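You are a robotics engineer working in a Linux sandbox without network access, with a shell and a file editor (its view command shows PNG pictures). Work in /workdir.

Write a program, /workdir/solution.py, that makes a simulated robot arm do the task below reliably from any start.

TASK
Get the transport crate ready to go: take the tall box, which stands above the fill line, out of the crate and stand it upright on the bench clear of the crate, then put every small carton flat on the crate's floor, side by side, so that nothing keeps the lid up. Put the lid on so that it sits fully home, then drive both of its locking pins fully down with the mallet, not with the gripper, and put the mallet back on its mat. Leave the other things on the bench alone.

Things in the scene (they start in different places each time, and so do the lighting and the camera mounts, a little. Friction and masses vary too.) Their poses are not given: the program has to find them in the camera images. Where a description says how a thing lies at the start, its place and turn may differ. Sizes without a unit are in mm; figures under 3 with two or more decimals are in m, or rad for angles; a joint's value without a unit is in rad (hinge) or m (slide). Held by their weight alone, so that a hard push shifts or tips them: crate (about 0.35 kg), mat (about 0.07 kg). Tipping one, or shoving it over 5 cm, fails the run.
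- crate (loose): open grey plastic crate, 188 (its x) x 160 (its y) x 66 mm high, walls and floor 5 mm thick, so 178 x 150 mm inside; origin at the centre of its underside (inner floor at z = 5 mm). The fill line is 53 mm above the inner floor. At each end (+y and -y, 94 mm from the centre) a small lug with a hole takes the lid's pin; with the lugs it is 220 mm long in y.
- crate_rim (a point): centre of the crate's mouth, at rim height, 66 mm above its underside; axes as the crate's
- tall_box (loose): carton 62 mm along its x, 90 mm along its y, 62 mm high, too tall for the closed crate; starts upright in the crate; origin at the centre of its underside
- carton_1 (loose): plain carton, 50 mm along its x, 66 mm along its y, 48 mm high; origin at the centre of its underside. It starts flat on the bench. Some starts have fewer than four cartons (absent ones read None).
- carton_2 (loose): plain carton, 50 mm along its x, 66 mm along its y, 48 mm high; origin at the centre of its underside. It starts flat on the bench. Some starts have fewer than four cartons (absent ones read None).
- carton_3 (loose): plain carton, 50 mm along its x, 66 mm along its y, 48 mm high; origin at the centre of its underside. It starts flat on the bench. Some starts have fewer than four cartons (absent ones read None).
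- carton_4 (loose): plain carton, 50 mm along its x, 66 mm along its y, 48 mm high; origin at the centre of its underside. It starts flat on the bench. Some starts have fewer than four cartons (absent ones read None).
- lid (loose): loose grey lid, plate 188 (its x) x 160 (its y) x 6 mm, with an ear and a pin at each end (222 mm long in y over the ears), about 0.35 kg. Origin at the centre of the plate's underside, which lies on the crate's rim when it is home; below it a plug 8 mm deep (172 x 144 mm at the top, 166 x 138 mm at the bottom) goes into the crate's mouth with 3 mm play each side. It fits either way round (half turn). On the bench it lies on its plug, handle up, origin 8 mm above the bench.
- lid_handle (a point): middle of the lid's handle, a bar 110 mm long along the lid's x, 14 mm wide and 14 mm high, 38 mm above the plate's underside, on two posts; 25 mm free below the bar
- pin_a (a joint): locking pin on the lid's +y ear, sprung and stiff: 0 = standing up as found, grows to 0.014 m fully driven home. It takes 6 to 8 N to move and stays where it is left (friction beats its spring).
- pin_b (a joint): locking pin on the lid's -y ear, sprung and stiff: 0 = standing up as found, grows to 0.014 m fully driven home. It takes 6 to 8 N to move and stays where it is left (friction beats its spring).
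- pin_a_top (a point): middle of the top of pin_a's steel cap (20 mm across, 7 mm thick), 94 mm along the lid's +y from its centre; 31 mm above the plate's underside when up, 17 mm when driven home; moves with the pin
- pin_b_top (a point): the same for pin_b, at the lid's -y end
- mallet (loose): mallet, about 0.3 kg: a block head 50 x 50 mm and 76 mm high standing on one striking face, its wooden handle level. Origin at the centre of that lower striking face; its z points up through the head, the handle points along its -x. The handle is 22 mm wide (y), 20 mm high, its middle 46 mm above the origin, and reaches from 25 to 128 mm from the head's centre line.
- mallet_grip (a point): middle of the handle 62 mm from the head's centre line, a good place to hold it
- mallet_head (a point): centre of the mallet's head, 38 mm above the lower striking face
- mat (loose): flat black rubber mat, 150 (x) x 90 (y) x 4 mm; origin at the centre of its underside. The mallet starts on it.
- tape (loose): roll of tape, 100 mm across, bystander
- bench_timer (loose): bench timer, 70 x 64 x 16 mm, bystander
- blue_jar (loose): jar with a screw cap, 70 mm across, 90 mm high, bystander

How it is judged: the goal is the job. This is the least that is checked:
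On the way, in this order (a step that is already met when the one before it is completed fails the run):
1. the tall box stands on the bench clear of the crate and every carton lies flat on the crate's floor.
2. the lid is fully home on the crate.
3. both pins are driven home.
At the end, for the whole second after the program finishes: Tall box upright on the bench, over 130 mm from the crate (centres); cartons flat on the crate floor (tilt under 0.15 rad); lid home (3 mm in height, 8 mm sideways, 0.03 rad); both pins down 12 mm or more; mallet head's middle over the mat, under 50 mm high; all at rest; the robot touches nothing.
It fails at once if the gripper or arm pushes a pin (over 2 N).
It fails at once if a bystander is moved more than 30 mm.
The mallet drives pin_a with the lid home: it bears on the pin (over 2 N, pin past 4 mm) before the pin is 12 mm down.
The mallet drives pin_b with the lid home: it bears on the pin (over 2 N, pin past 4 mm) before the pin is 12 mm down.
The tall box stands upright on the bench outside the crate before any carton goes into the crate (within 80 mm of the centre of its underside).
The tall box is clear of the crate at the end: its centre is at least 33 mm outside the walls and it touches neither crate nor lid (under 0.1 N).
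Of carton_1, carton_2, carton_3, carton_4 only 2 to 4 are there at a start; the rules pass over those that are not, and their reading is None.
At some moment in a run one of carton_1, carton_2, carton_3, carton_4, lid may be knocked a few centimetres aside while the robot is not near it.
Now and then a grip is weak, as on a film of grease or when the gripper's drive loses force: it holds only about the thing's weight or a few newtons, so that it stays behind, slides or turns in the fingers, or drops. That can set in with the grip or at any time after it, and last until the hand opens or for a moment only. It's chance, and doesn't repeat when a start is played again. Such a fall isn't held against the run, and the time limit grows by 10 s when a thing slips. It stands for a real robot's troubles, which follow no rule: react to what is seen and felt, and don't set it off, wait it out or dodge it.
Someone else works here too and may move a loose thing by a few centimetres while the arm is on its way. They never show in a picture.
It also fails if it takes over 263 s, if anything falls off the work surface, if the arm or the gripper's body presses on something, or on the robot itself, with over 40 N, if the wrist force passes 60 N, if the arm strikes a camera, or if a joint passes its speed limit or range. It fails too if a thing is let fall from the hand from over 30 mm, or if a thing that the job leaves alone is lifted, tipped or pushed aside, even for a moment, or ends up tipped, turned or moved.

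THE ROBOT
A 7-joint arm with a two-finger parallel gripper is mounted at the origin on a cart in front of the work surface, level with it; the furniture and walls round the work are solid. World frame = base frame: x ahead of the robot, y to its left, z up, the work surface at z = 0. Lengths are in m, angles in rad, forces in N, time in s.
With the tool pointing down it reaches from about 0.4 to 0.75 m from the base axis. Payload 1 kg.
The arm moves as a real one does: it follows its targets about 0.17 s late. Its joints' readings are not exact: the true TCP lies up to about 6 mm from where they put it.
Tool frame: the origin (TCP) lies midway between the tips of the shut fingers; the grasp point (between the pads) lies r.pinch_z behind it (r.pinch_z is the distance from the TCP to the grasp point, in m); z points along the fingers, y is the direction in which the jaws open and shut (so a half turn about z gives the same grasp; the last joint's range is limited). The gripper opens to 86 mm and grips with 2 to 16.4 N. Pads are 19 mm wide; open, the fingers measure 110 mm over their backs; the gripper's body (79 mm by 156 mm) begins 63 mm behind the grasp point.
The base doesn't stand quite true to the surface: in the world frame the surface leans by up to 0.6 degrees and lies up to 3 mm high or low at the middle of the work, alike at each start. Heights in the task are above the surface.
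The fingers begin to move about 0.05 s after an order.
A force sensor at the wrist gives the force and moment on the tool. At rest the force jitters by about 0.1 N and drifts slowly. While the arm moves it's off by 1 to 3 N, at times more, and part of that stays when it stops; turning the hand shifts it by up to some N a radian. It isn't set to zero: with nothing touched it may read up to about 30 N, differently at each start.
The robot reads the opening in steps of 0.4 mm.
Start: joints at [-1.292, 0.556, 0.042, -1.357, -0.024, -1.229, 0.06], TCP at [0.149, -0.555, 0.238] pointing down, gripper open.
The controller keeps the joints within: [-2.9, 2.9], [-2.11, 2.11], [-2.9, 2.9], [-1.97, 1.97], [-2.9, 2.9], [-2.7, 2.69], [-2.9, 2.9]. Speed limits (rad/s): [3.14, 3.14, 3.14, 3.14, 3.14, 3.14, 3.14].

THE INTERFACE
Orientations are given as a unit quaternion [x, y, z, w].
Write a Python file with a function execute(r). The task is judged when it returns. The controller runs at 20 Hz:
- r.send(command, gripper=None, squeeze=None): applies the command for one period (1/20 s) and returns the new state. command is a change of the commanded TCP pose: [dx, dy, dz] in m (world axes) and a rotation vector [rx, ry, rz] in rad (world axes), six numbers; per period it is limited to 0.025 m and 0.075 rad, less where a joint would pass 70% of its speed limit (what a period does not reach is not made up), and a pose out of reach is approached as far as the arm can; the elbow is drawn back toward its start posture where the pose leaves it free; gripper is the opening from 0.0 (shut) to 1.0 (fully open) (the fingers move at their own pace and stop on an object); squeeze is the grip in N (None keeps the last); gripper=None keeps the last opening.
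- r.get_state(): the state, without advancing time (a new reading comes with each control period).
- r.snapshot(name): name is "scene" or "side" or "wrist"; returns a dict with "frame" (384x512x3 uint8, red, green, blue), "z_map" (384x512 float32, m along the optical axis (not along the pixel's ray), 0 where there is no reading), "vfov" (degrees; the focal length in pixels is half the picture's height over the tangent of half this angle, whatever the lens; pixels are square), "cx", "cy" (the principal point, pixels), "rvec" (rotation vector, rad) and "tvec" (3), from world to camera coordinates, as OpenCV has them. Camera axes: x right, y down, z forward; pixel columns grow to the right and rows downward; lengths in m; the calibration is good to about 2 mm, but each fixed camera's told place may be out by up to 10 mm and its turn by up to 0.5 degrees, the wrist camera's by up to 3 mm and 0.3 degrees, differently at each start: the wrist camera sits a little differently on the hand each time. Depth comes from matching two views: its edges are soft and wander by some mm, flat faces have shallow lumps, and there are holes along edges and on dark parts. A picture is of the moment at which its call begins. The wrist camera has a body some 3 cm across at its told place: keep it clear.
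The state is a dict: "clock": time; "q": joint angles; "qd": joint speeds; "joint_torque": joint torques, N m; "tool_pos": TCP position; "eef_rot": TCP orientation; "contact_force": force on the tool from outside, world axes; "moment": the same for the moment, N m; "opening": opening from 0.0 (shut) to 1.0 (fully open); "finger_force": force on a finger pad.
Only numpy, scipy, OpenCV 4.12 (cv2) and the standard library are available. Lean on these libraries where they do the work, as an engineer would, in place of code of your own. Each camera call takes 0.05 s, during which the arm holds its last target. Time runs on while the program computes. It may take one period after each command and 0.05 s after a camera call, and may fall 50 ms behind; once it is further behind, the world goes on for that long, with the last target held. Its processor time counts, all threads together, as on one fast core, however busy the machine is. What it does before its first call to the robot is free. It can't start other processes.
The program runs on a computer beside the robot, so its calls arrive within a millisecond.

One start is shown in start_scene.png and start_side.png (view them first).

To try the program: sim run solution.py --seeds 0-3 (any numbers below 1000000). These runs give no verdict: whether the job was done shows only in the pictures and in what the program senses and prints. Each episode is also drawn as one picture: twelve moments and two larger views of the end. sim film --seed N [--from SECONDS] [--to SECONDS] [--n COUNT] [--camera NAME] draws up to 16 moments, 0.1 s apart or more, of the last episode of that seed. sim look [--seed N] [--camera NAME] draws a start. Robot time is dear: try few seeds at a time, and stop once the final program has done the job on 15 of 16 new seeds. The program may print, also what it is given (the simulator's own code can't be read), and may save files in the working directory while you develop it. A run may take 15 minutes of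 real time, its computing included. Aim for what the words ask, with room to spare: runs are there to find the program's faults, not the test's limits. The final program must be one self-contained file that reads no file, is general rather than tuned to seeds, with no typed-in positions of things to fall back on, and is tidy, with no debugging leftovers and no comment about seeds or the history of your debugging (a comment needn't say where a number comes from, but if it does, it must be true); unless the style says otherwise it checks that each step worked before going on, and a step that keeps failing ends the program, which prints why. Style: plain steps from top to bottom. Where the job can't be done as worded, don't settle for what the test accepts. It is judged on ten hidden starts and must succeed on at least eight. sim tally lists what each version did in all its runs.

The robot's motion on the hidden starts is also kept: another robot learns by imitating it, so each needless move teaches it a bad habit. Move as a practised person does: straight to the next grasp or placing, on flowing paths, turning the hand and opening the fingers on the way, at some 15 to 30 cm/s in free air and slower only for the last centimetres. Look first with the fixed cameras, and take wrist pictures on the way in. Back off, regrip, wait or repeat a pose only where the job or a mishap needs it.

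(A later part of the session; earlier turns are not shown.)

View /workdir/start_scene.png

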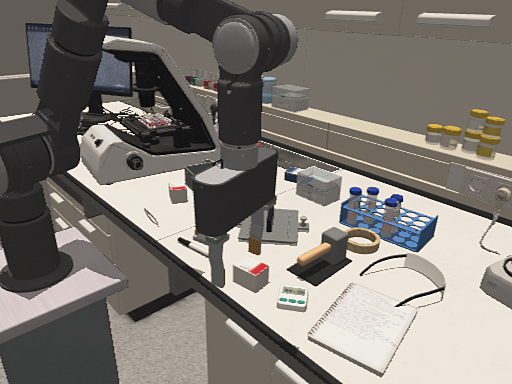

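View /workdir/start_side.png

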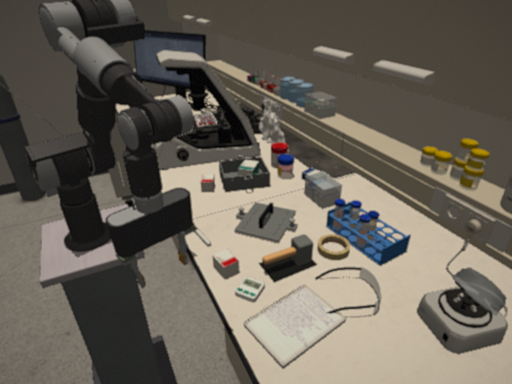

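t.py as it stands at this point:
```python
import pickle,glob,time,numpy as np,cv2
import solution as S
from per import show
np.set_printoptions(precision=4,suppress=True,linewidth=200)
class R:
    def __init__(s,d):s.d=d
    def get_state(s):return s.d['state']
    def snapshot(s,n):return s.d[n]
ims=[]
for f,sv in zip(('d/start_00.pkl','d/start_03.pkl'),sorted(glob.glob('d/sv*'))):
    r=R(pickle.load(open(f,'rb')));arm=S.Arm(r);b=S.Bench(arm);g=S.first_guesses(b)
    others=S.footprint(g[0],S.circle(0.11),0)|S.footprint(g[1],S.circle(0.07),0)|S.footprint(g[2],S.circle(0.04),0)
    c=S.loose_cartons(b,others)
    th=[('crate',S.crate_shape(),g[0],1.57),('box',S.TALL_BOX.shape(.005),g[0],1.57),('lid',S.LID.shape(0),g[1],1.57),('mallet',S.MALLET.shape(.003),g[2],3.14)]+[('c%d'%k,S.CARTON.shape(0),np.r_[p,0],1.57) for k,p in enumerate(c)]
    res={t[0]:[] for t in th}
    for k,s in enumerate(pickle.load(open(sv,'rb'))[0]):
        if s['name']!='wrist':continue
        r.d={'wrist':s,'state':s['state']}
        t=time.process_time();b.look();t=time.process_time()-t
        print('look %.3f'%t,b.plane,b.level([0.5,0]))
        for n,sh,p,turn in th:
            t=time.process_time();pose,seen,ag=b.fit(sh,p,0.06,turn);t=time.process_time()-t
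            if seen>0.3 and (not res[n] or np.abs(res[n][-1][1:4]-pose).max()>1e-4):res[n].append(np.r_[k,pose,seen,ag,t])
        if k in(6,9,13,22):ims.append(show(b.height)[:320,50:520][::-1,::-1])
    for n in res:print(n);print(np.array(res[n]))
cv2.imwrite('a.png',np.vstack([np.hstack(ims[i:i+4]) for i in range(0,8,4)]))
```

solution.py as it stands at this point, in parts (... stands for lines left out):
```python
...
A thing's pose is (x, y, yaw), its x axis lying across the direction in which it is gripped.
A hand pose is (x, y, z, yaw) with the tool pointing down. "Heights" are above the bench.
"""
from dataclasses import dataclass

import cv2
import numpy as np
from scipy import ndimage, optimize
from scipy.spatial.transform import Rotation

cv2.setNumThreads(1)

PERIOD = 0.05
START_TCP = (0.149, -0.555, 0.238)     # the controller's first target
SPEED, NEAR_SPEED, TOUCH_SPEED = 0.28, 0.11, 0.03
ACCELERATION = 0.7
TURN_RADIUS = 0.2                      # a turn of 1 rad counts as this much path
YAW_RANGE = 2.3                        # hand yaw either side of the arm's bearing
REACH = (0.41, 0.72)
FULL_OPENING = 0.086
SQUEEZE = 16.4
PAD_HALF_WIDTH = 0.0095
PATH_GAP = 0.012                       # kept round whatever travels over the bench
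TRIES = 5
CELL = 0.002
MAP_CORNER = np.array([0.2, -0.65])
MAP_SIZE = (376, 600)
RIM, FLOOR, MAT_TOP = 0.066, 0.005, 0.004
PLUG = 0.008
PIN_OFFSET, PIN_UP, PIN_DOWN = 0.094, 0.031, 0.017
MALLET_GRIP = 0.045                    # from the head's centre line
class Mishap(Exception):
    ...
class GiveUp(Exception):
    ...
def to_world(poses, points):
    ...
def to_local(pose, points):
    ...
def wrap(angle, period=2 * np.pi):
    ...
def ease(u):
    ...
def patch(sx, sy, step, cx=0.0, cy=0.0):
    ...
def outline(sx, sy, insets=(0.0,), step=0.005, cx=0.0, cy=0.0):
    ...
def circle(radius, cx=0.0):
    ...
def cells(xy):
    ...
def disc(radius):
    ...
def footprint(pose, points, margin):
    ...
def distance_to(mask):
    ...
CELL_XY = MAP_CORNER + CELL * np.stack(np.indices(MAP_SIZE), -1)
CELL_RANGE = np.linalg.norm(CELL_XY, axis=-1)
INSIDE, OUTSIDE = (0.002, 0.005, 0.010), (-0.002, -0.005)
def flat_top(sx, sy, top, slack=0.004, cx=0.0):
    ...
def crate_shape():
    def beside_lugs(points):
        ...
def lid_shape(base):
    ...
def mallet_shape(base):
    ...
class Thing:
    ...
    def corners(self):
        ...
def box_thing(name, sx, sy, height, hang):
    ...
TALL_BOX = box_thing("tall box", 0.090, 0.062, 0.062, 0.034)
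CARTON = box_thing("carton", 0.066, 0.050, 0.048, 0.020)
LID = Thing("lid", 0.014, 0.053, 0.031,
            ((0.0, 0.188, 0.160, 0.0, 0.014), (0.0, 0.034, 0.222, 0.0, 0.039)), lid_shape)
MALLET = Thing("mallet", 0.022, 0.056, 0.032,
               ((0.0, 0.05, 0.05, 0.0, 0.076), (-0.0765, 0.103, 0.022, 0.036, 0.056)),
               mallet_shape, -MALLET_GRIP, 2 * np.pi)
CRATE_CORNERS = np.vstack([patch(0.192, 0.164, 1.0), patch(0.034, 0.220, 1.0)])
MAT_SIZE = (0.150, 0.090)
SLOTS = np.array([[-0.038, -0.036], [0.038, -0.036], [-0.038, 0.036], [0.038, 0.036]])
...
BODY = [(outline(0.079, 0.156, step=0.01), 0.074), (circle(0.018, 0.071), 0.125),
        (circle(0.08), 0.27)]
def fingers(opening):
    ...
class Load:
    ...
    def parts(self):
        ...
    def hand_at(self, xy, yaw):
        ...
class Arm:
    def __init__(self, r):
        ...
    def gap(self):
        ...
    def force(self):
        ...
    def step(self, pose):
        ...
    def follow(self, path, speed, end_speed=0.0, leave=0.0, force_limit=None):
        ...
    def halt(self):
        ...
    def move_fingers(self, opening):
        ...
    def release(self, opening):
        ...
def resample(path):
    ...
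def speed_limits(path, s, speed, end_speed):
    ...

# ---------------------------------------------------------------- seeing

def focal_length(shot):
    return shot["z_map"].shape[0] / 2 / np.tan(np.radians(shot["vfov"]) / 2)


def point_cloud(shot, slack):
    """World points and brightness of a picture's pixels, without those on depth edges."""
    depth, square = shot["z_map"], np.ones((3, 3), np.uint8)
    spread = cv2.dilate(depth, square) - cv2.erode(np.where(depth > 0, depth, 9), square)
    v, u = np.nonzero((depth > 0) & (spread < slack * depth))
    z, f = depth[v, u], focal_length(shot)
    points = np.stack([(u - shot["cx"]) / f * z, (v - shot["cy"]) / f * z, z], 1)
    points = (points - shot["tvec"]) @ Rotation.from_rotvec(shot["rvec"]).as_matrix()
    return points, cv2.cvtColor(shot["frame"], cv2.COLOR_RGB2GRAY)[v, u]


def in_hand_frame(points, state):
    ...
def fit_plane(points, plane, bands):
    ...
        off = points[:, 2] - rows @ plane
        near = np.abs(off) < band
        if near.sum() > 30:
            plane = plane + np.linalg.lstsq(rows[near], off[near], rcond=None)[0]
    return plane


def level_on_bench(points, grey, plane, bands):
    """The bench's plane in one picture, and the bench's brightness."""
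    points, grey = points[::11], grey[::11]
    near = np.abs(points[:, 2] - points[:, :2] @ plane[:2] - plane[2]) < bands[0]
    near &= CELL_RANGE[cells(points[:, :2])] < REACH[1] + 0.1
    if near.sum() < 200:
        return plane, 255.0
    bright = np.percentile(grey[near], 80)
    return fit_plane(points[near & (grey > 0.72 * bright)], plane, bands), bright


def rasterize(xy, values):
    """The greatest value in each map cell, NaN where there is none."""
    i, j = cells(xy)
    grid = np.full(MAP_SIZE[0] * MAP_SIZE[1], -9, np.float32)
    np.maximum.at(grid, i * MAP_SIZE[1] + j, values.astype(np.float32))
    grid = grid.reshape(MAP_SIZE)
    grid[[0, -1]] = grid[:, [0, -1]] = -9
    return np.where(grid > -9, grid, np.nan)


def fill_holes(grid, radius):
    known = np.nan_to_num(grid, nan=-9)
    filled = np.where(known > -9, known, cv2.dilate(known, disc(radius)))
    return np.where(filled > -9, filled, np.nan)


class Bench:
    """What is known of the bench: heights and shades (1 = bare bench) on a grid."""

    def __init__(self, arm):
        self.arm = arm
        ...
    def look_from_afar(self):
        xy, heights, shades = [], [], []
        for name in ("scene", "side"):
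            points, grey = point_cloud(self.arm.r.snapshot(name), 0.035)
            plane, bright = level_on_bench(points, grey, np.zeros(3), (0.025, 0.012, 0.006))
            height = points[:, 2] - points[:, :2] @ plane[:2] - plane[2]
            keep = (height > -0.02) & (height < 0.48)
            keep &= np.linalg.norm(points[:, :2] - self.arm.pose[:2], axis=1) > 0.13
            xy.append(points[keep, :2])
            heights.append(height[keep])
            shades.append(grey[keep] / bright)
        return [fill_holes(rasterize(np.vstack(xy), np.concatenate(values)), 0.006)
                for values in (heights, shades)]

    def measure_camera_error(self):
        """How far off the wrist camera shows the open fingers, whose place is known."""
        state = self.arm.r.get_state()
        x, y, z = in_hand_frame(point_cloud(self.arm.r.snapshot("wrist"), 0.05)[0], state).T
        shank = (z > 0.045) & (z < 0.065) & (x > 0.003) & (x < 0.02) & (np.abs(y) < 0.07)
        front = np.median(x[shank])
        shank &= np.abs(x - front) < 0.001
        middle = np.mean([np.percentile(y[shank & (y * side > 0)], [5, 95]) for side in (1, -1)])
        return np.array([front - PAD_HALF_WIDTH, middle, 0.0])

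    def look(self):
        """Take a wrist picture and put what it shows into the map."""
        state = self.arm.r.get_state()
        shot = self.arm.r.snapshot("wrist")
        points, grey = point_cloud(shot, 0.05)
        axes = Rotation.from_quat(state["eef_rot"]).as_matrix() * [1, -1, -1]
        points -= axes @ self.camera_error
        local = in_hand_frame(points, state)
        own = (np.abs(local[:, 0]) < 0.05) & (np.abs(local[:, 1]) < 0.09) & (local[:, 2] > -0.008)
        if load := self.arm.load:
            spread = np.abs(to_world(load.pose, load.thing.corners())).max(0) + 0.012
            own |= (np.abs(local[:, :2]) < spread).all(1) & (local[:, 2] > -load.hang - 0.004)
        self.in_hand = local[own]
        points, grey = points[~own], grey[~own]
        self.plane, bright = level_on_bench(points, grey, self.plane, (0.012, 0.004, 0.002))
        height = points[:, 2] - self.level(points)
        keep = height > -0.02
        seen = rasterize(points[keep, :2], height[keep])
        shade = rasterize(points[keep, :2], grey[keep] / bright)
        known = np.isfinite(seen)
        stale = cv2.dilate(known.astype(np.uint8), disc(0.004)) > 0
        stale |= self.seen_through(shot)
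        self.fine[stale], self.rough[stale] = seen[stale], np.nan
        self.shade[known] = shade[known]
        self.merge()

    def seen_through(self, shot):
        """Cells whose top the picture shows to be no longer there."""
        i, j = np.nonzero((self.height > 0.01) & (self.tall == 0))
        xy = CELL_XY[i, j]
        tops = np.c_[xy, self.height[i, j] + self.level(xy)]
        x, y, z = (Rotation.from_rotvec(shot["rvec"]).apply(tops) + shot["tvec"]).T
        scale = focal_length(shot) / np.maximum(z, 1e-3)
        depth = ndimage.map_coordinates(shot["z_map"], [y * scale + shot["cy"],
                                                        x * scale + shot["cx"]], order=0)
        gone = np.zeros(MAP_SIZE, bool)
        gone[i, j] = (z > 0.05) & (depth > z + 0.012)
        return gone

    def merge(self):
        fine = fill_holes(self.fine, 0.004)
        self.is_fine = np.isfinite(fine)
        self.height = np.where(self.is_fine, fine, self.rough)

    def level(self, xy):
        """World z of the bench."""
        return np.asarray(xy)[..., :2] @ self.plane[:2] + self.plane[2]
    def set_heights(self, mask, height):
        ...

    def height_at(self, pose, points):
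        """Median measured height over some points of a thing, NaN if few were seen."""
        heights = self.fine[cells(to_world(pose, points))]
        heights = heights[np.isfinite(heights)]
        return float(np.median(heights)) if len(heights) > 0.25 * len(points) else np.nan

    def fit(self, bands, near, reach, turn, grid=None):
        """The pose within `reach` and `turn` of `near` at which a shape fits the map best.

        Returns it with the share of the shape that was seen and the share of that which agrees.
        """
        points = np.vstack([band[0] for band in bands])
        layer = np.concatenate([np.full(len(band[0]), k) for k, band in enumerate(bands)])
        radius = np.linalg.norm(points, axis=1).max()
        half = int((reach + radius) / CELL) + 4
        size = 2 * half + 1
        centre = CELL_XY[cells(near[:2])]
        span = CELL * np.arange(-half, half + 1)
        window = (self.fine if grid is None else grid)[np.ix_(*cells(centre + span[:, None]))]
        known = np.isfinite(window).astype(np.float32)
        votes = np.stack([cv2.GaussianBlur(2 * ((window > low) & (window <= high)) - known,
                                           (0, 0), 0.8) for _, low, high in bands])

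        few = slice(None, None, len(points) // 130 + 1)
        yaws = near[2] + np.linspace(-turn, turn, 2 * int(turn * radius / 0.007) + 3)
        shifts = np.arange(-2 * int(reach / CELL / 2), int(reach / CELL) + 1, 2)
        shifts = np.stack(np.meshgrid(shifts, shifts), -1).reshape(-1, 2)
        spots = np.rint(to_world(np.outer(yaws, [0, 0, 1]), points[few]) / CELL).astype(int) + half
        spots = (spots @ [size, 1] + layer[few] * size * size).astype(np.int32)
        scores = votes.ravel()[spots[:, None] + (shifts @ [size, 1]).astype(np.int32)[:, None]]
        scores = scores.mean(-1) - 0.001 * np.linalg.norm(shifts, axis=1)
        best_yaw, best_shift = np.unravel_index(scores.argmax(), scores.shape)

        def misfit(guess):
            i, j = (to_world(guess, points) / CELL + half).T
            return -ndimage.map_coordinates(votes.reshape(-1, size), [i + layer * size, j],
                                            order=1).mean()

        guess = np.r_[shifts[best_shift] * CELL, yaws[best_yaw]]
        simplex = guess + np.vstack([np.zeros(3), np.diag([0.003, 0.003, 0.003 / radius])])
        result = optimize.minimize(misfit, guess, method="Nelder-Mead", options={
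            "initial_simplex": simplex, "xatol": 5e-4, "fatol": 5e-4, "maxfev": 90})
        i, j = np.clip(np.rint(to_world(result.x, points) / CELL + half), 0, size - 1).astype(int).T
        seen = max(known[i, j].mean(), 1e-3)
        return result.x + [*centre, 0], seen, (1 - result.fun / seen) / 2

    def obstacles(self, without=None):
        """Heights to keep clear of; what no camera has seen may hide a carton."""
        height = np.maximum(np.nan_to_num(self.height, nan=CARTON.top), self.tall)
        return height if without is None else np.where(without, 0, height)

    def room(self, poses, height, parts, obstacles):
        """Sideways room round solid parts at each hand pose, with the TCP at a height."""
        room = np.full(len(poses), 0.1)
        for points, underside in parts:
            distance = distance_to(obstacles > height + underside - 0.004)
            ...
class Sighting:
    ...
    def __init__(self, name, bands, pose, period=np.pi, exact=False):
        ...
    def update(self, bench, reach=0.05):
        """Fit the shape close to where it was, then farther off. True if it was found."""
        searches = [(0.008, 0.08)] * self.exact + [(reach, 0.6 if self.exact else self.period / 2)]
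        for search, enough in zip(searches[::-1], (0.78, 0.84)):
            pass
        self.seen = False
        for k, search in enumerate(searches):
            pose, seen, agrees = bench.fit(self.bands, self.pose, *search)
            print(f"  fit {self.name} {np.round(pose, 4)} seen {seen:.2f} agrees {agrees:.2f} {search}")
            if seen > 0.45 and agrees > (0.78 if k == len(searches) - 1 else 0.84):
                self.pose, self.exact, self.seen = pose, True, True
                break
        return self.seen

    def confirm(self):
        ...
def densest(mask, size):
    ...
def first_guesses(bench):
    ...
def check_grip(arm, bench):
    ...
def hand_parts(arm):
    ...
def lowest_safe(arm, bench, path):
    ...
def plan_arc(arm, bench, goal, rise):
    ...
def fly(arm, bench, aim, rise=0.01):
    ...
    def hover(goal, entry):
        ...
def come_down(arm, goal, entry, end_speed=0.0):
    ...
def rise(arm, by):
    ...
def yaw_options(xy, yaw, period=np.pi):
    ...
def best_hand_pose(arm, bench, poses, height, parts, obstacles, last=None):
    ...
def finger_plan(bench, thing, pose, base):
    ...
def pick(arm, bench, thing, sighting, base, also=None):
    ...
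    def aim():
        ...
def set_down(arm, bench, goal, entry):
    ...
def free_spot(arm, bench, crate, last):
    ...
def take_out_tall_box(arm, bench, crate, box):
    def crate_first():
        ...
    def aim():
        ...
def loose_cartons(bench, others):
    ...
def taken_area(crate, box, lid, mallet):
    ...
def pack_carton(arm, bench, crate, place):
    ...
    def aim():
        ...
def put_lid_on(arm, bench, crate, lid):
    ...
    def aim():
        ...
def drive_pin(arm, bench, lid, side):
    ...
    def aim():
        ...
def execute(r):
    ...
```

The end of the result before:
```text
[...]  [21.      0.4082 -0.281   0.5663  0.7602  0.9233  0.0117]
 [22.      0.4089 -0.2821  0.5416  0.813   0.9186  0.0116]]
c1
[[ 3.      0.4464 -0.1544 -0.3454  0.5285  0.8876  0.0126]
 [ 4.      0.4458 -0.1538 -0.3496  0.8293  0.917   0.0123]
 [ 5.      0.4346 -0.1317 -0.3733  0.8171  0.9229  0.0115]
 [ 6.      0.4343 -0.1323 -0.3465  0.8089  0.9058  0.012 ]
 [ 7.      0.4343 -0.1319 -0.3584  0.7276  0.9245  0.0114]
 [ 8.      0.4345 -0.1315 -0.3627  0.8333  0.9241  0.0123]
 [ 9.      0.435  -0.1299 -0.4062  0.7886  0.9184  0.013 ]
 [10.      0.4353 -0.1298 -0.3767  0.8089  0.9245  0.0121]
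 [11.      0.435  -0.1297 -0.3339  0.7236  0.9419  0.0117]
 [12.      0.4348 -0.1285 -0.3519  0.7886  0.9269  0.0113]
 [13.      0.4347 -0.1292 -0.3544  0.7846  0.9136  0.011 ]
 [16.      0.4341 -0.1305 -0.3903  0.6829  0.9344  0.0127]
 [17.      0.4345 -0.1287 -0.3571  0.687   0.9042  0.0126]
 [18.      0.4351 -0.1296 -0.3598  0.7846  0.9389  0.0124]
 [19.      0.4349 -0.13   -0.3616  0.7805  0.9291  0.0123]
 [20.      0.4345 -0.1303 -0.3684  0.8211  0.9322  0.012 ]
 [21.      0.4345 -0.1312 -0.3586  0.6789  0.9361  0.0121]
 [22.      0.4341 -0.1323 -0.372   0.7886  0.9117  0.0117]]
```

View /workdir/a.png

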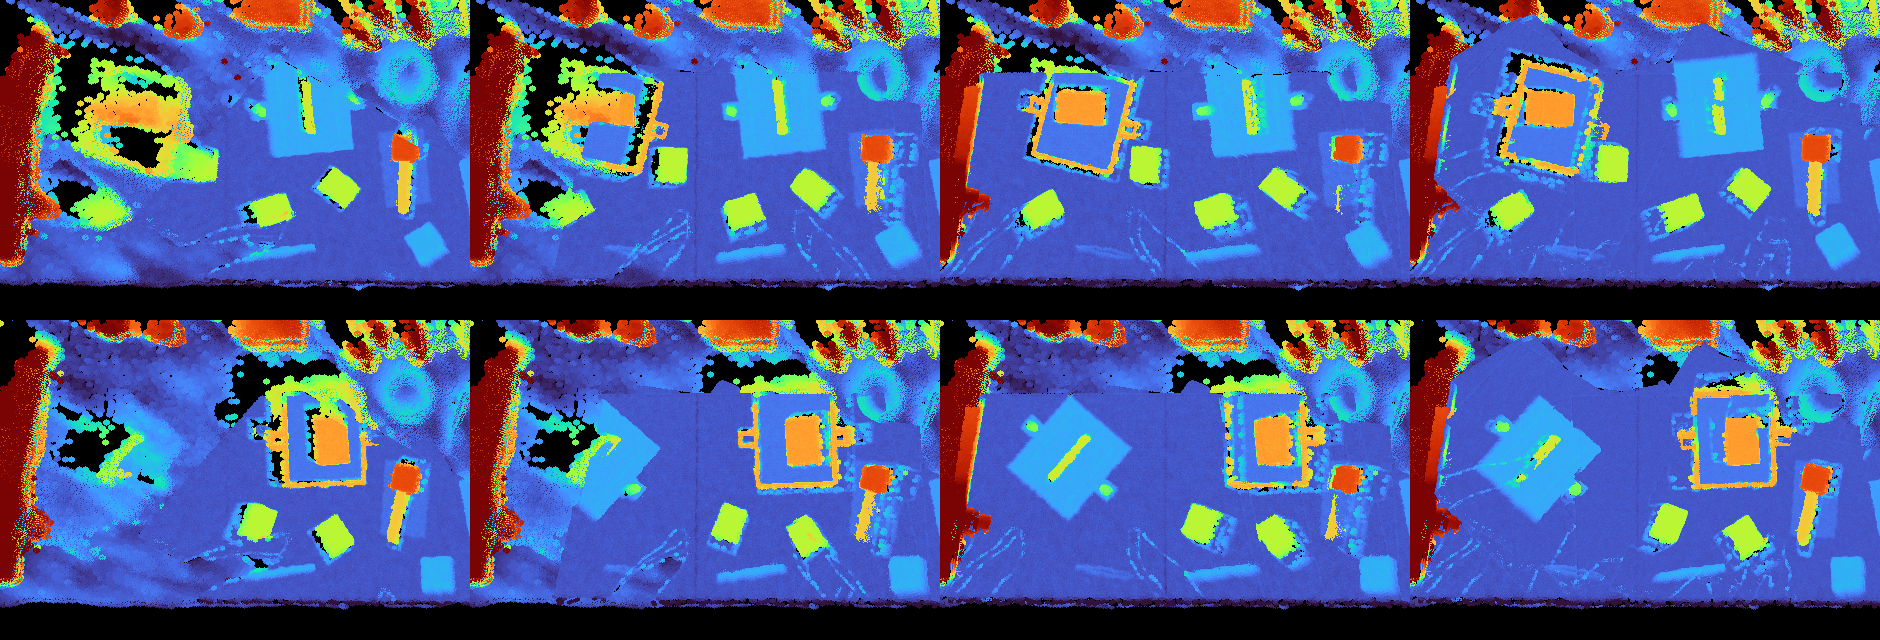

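```bash
cd /workdir; cat > ed.py <<'E'
import re
def sub(name,new,cls=False,path='solution.py'):
    """replace def/class `name` by new text"""
    s=open(path).read()
    ind='    ' if cls else ''
    m=re.search(r'^%s(def|class) %s\b.*?(?=^\n*(?:%s)\S|\Z)'%(ind,name,'    |' if cls else ''),s,re.S|re.M) if False else None
    lines=s.split('\n');i=[k for k,l in enumerate(lines) if re.match(r'%s(def|class) %s\b'%(ind,name),l)]
    assert len(i)==1,(name,i);i=i[0];j=i+1
    while j<len(lines) and (not lines[j].strip() or len(lines[j])-len(lines[j].lstrip())>len(ind)):j+=1
    while not lines[j-1].strip():j-=1
    lines[i:j]=new.strip('\n').split('\n') if new else []
    open(path,'w').write('\n'.join(lines))
def rep(a,b,path='solution.py'):
    s=open(path).read();assert s.count(a)==1,(s.count(a),a);open(path,'w').write(s.replace(a,b))
E
cat > e1.py <<'E'
from ed import *
sub('point_cloud','''
def point_cloud(shot, slack, stride=1):
    """World points and brightness of a picture's pixels, without those on depth edges."""
    depth = shot["z_map"]
    nearest = cv2.erode(np.where(depth > 0, depth, 9), np.ones((7, 7), np.uint8))
    farthest = cv2.dilate(depth, np.ones((3, 3), np.uint8))
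    good = (depth > 0) & (np.maximum(depth - nearest, farthest - depth) < slack * depth)
    v, u = np.multiply(np.nonzero(good[::stride, ::stride]), stride)
    z, f = depth[v, u], focal_length(shot)
    points = np.stack([(u - shot["cx"]) / f * z, (v - shot["cy"]) / f * z, z], 1)
    points = (points - shot["tvec"]) @ Rotation.from_rotvec(shot["rvec"]).as_matrix()
    return points, cv2.cvtColor(shot["frame"], cv2.COLOR_RGB2GRAY)[v, u]
''')
sub('level_on_bench','''
def level_on_bench(points, grey, plane, bands):
    """The bench's plane in one picture, and the bench's brightness."""
    points, grey = points[::5], grey[::5]
    off = points[:, 2] - points[:, :2] @ plane[:2] - plane[2]
    near = (np.abs(off) < 0.025) & (np.linalg.norm(points[:, :2], axis=1) < REACH[1] + 0.1)
    if near.sum() < 300:
        return plane, 255.0
    bright = np.percentile(grey[near], 80)
    near &= grey > 0.72 * bright
    found = fit_plane(points[near], plane + [0, 0, np.percentile(off[near], 35)], bands)
    return (found if np.abs(found[:2]).max() < 0.03 else plane), bright
''')
rep('point_cloud(self.arm.r.snapshot(name), 0.035)','point_cloud(self.arm.r.snapshot(name), 0.06)')
rep('self.arm.r.snapshot("wrist"), 0.05)','self.arm.r.snapshot("wrist"), 0.1)')
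rep('point_cloud(shot, 0.05)','point_cloud(shot, 0.04, 2)')
rep('(0.012, 0.004, 0.002))','(0.004, 0.0025, 0.0015))')
rep('''        known = np.isfinite(seen)
        stale = cv2.dilate(known.astype(np.uint8), disc(0.004)) > 0
        stale |= self.seen_through(shot)
        self.fine[stale], self.rough[stale] = seen[stale], np.nan
        self.shade[known] = shade[known]
''','''        gone = self.seen_through(shot)
        self.fine[gone] = self.rough[gone] = np.nan
        known = np.isfinite(seen)
        self.rough[cv2.dilate(known.astype(np.uint8), disc(0.004)) > 0] = np.nan
        known &= ~(self.fine > np.maximum(seen + 0.008, 0.02))   # seen from under an overhang
        np.copyto(self.fine, seen, where=known)
        np.copyto(self.shade, shade, where=known)
''')
sub('seen_through','''
    def seen_through(self, shot):
        """Cells whose top the picture shows to be no longer there."""
        i, j = np.nonzero((self.height > 0.01) & (self.tall == 0) & (CELL_RANGE < 0.8))
        xy = CELL_XY[i, j]
        tops = np.c_[xy, self.height[i, j] + self.level(xy)]
        x, y, z = (tops @ Rotation.from_rotvec(shot["rvec"]).as_matrix().T + shot["tvec"]).T
        scale = focal_length(shot) / np.maximum(z, 1e-3)
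        depth = shot["z_map"]
        depth = np.where(depth > 0, depth, cv2.dilate(depth, np.ones((3, 3), np.uint8)))
        depth = ndimage.map_coordinates(depth, [y * scale + shot["cy"], x * scale + shot["cx"]],
                                        order=0)
        gone = np.zeros(MAP_SIZE, bool)
        gone[i, j] = (z > 0.05) & (depth > z + 0.01)
        return gone
''',True)
sub('fill_holes','''
def fill_holes(grid, radius):
    known = np.fmax(grid, -9)
    filled = np.where(known > -9, known, cv2.dilate(known, disc(radius)))
    return np.where(filled > -9, filled, np.nan)
''')
sub('fit','''
    def fit(self, bands, near, reach, turn, grid=None):
        """The pose within `reach` and `turn` of `near` at which a shape fits the map best.

        Returns it with the share of the first band that was seen, and the share of all seen
        points that agree with their bands.
        """
        points = np.vstack([band[0] for band in bands])
        layer = np.concatenate([np.full(len(band[0]), k) for k, band in enumerate(bands)])
        radius = np.linalg.norm(points, axis=1).max()
        steps = int(np.ceil(reach / CELL / 2))
        half = 2 * (steps + int(radius / CELL / 2) + 2)
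        centre = CELL_XY[cells(near[:2])]
        span = CELL * np.arange(-half, half + 1)
        window = (self.fine if grid is None else grid)[np.ix_(*cells(centre + span[:, None]))]
        known = np.isfinite(window).astype(np.float32)
        weight = cv2.GaussianBlur(known, (0, 0), 0.8)
        votes = np.stack([cv2.GaussianBlur(2 * ((window > low) & (window <= high)) - known,
                                           (0, 0), 0.8) for _, low, high in bands])
        votes /= np.maximum(weight, 0.5)
        weight /= np.maximum(weight, 0.5)

        # Try all shifts and turns on a coarse grid, then polish the best.
        few = slice(None, None, len(points) // 160 + 1)
        yaws = near[2] + np.linspace(-turn, turn, 2 * int(turn * radius / 0.006) + 3)
        spots = np.rint((to_world(np.outer(yaws, [0, 0, 1]), points[few]) / CELL + half) / 2)
        i, j = np.moveaxis(spots.astype(int) - steps, -1, 0)
        shifted = sliding_window_view((100 * votes[:, ::2, ::2]).astype(np.int8),
                                      (2 * steps + 1,) * 2, axis=(1, 2))
        scores = shifted[layer[few], i, j].sum(1, dtype=np.int16)
        k, i, j = np.unravel_index(scores.argmax(), scores.shape)
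        guess = np.array([2 * CELL * (i - steps), 2 * CELL * (j - steps), yaws[k]])

        def sample(image, pose, rows=0):
            i, j = (to_world(pose, points) / CELL + half).T
            return ndimage.map_coordinates(image.reshape(-1, len(span)), [i + rows, j], order=1)

        simplex = guess + np.vstack([np.zeros(3), np.diag([0.003, 0.003, 0.003 / radius])])
        result = optimize.minimize(
            lambda pose: -sample(votes, pose, layer * len(span)).mean(), guess,
            method="Nelder-Mead", options={"initial_simplex": simplex, "maxfev": 60})
        seen = sample(weight, result.x)
        agrees = (1 - result.fun / max(seen.mean(), 1e-3)) / 2
        return result.x + [*centre, 0], seen[layer == 0].mean(), agrees
''',True)
rep('from scipy import ndimage','from numpy.lib.stride_tricks import sliding_window_view\nfrom scipy import ndimage')
rep('''        for search, enough in zip(searches[::-1], (0.78, 0.84)):
            pass
''','')
rep('np.maximum(np.nan_to_num(self.height, nan=CARTON.top), self.tall)','np.maximum(np.where(np.isnan(self.height), CARTON.top, self.height), self.tall)')
E
python3 e1.py; sed -i 's/    for n in res:print(n);print(np.array(res\[n\]))/    for n in res:\n        a=np.array(res[n]);print(n,len(a));print(a[:3]);g=a[a[:,4]>0.6];print(" mean",g.mean(0)[1:],"\\n std",g.std(0)[1:4],"min agree",g[:,5].min())/; s/        print(.look %.3f.%t,b.plane,b.level(\[0.5,0\]))/        if k<6:print("look %.3f"%t,b.plane)/' t.py; python3 t.py
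```

View /workdir/a.png

```text
look 0.047 [ 0.0019  0.0003 -0.0024]
look 0.043 [ 0.0031  0.0016 -0.0023]
look 0.009 [ 0.0033  0.0031 -0.002 ]
look 0.010 [ 0.0031  0.0041 -0.0018]
crate 10
[[ 9.      0.602   0.1025 -0.2428  0.4416  0.7583  0.0062]
 [10.      0.6015  0.1021 -0.2371  0.4867  0.7909  0.0064]
 [11.      0.6026  0.1025 -0.2418  0.7645  0.7922  0.0061]]
 mean [ 0.6022  0.1024 -0.247   0.905   0.8631  0.0057] 
 std [0.0003 0.0002 0.0024] min agree 0.7922417011062717
box 9
[[ 8.      0.5497  0.0637 -0.2868  0.3168  0.724   0.0043]
 [ 9.      0.619   0.107   1.5704  0.3656  0.9153  0.0043]
 [10.      0.6201  0.1071  1.5915  0.5747  0.9219  0.0046]]
 mean [0.6207 0.1071 1.5104 0.992  0.9232 0.0039] 
 std [0.0002 0.0004 0.01  ] min agree 0.9135115204709016
lid 15
[[ 4.      0.626  -0.2251  0.1389  0.4769  0.7749  0.005 ]
 [ 5.      0.6261 -0.2273  0.1156  0.6102  0.8919  0.0058]
 [ 6.      0.6262 -0.2278  0.1097  0.6392  0.9304  0.0057]]
 mean [ 0.626  -0.2282  0.1107  0.7875  0.9312  0.0057] 
 std [0.0003 0.0005 0.0041] min agree 0.891930510791898
mallet 10
[[ 4.      0.5413 -0.4207 -0.0313  0.5148  0.9329  0.0078]
 [ 5.      0.5413 -0.4195 -0.0231  0.6704  0.9455  0.0088]
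 [ 6.      0.5414 -0.4194 -0.0217  0.7372  0.9514  0.0086]]
 mean [ 0.5416 -0.4199 -0.0325  0.8841  0.9329  0.0091] 
 std [0.0002 0.0003 0.0057] min agree 0.9194921218047876
c0 17
[[ 3.      0.4183 -0.1608 -1.2552  0.8192  0.8926  0.0038]
 [ 4.      0.4185 -0.16   -1.2304  0.9585  0.9156  0.0032]
 [ 5.      0.4183 -0.1601 -1.2386  0.9815  0.9132  0.0036]]
 mean [ 0.4185 -0.1598 -1.2384  0.9806  0.9164  0.0035] 
 std [0.0003 0.0005 0.0092] min agree 0.8925678081019781
c1 7
[[10.      0.4217  0.1794 -0.9703  0.4946  0.8895  0.0036]
 [11.      0.4244  0.1814 -1.0992  0.9157  0.9296  0.0031]
 [12.      0.4232  0.1808 -1.0578  0.9189  0.9254  0.0031]]
 mean [ 0.4235  0.1806 -1.0643  0.9544  0.9286  0.0032] 
 std [0.0004 0.0005 0.0157] min agree 0.9252393771557395
c2 14
[[ 3.      0.4607 -0.2917  1.0049  0.8486  0.8927  0.0032]
 [ 4.      0.4636 -0.2942  0.8398  0.9556  0.9187  0.0031]
 [ 5.      0.4639 -0.2934  0.8636  0.983   0.9118  0.0034]]
 mean [ 0.463  -0.2924  0.8916  0.9793  0.9226  0.0034] 
 std [0.0008 0.0008 0.0356] min agree 0.8926740646448212
c3 14
[[ 6.      0.5103 -0.0188  0.0811  0.3758  0.848   0.0034]
 [ 7.      0.5116 -0.0203 -0.0846  0.6544  0.8921  0.0034]
 [ 8.      0.5116 -0.0203 -0.0433  0.9677  0.9249  0.0035]]
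 mean [ 0.511  -0.0195 -0.0688  0.9678  0.9192  0.0033] 
 std [0.0006 0.0006 0.0217] min agree 0.8921340751647866
look 0.033 [ 0.0009  0.0003 -0.001 ]
look 0.045 [ 0.002   0.0014 -0.0008]
look 0.032 [ 0.0017  0.0019 -0.0006]
look 0.010 [ 0.0017  0.0028 -0.0004]
crate 15
[[ 4.      0.6009 -0.2611  0.0308  0.436   0.7804  0.0058]
 [ 5.      0.6013 -0.2603  0.0388  0.6247  0.7947  0.0061]
 [ 6.      0.6014 -0.2608  0.0385  0.6543  0.8047  0.0059]]
 mean [ 0.6015 -0.2602  0.0326  0.7895  0.8493  0.0059] 
 std [0.0003 0.0004 0.0048] min agree 0.7947088404262375
box 13
[[ 4.      0.5949 -0.2768  0.084   0.5872  0.8988  0.0043]
 [ 5.      0.5958 -0.2768  0.09    0.8766  0.9134  0.0042]
 [ 6.      0.5952 -0.2769  0.0745  0.891   0.9154  0.0041]]
 mean [ 0.5956 -0.2758  0.0672  0.9606  0.926   0.0042] 
 std [0.0002 0.0007 0.0126] min agree 0.9133824368640877
lid 10
[[ 8.      0.5629  0.1302 -0.7192  0.3552  0.8836  0.0053]
 [ 9.      0.5721  0.141  -0.7034  0.4902  0.7182  0.0058]
 [10.      0.5629  0.1297 -0.7225  0.6606  0.7868  0.0057]]
 mean [ 0.5628  0.1304 -0.7144  0.9533  0.9127  0.0056] 
 std [0.0002 0.0003 0.0041] min agree 0.786834524642446
mallet 12
[[ 3.      0.5195 -0.4235 -0.2139  0.5127  0.8801  0.032 ]
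 [ 4.      0.5195 -0.4218 -0.2171  0.7526  0.9259  0.0091]
 [ 5.      0.5208 -0.4205 -0.2177  0.9353  0.9422  0.0092]]
 mean [ 0.5211 -0.4203 -0.2213  0.9414  0.9287  0.0089] 
 std [0.0006 0.0005 0.0034] min agree 0.9172258929571733
c0 15
[[ 2.      0.4073 -0.2832  0.5972  0.7838  0.8898  0.0157]
 [ 3.      0.4072 -0.2836  0.5909  0.9605  0.9177  0.0154]
 [ 4.      0.4074 -0.2836  0.5824  0.9872  0.9114  0.0038]]
 mean [ 0.4087 -0.2818  0.5868  0.9757  0.9199  0.0052] 
 std [0.0008 0.0012 0.0087] min agree 0.8897727982275889
c1 17
[[ 3.      0.4485 -0.1539 -0.3499  0.46    0.8551  0.0151]
 [ 4.      0.4463 -0.1538 -0.3808  0.9105  0.904   0.0035]
 [ 5.      0.4348 -0.1334 -0.4125  0.9744  0.8038  0.0034]]
 mean [ 0.4352 -0.1324 -0.3801  0.9888  0.901   0.0034] 
 std [0.0029 0.0056 0.0169] min agree 0.8038386914146183
```

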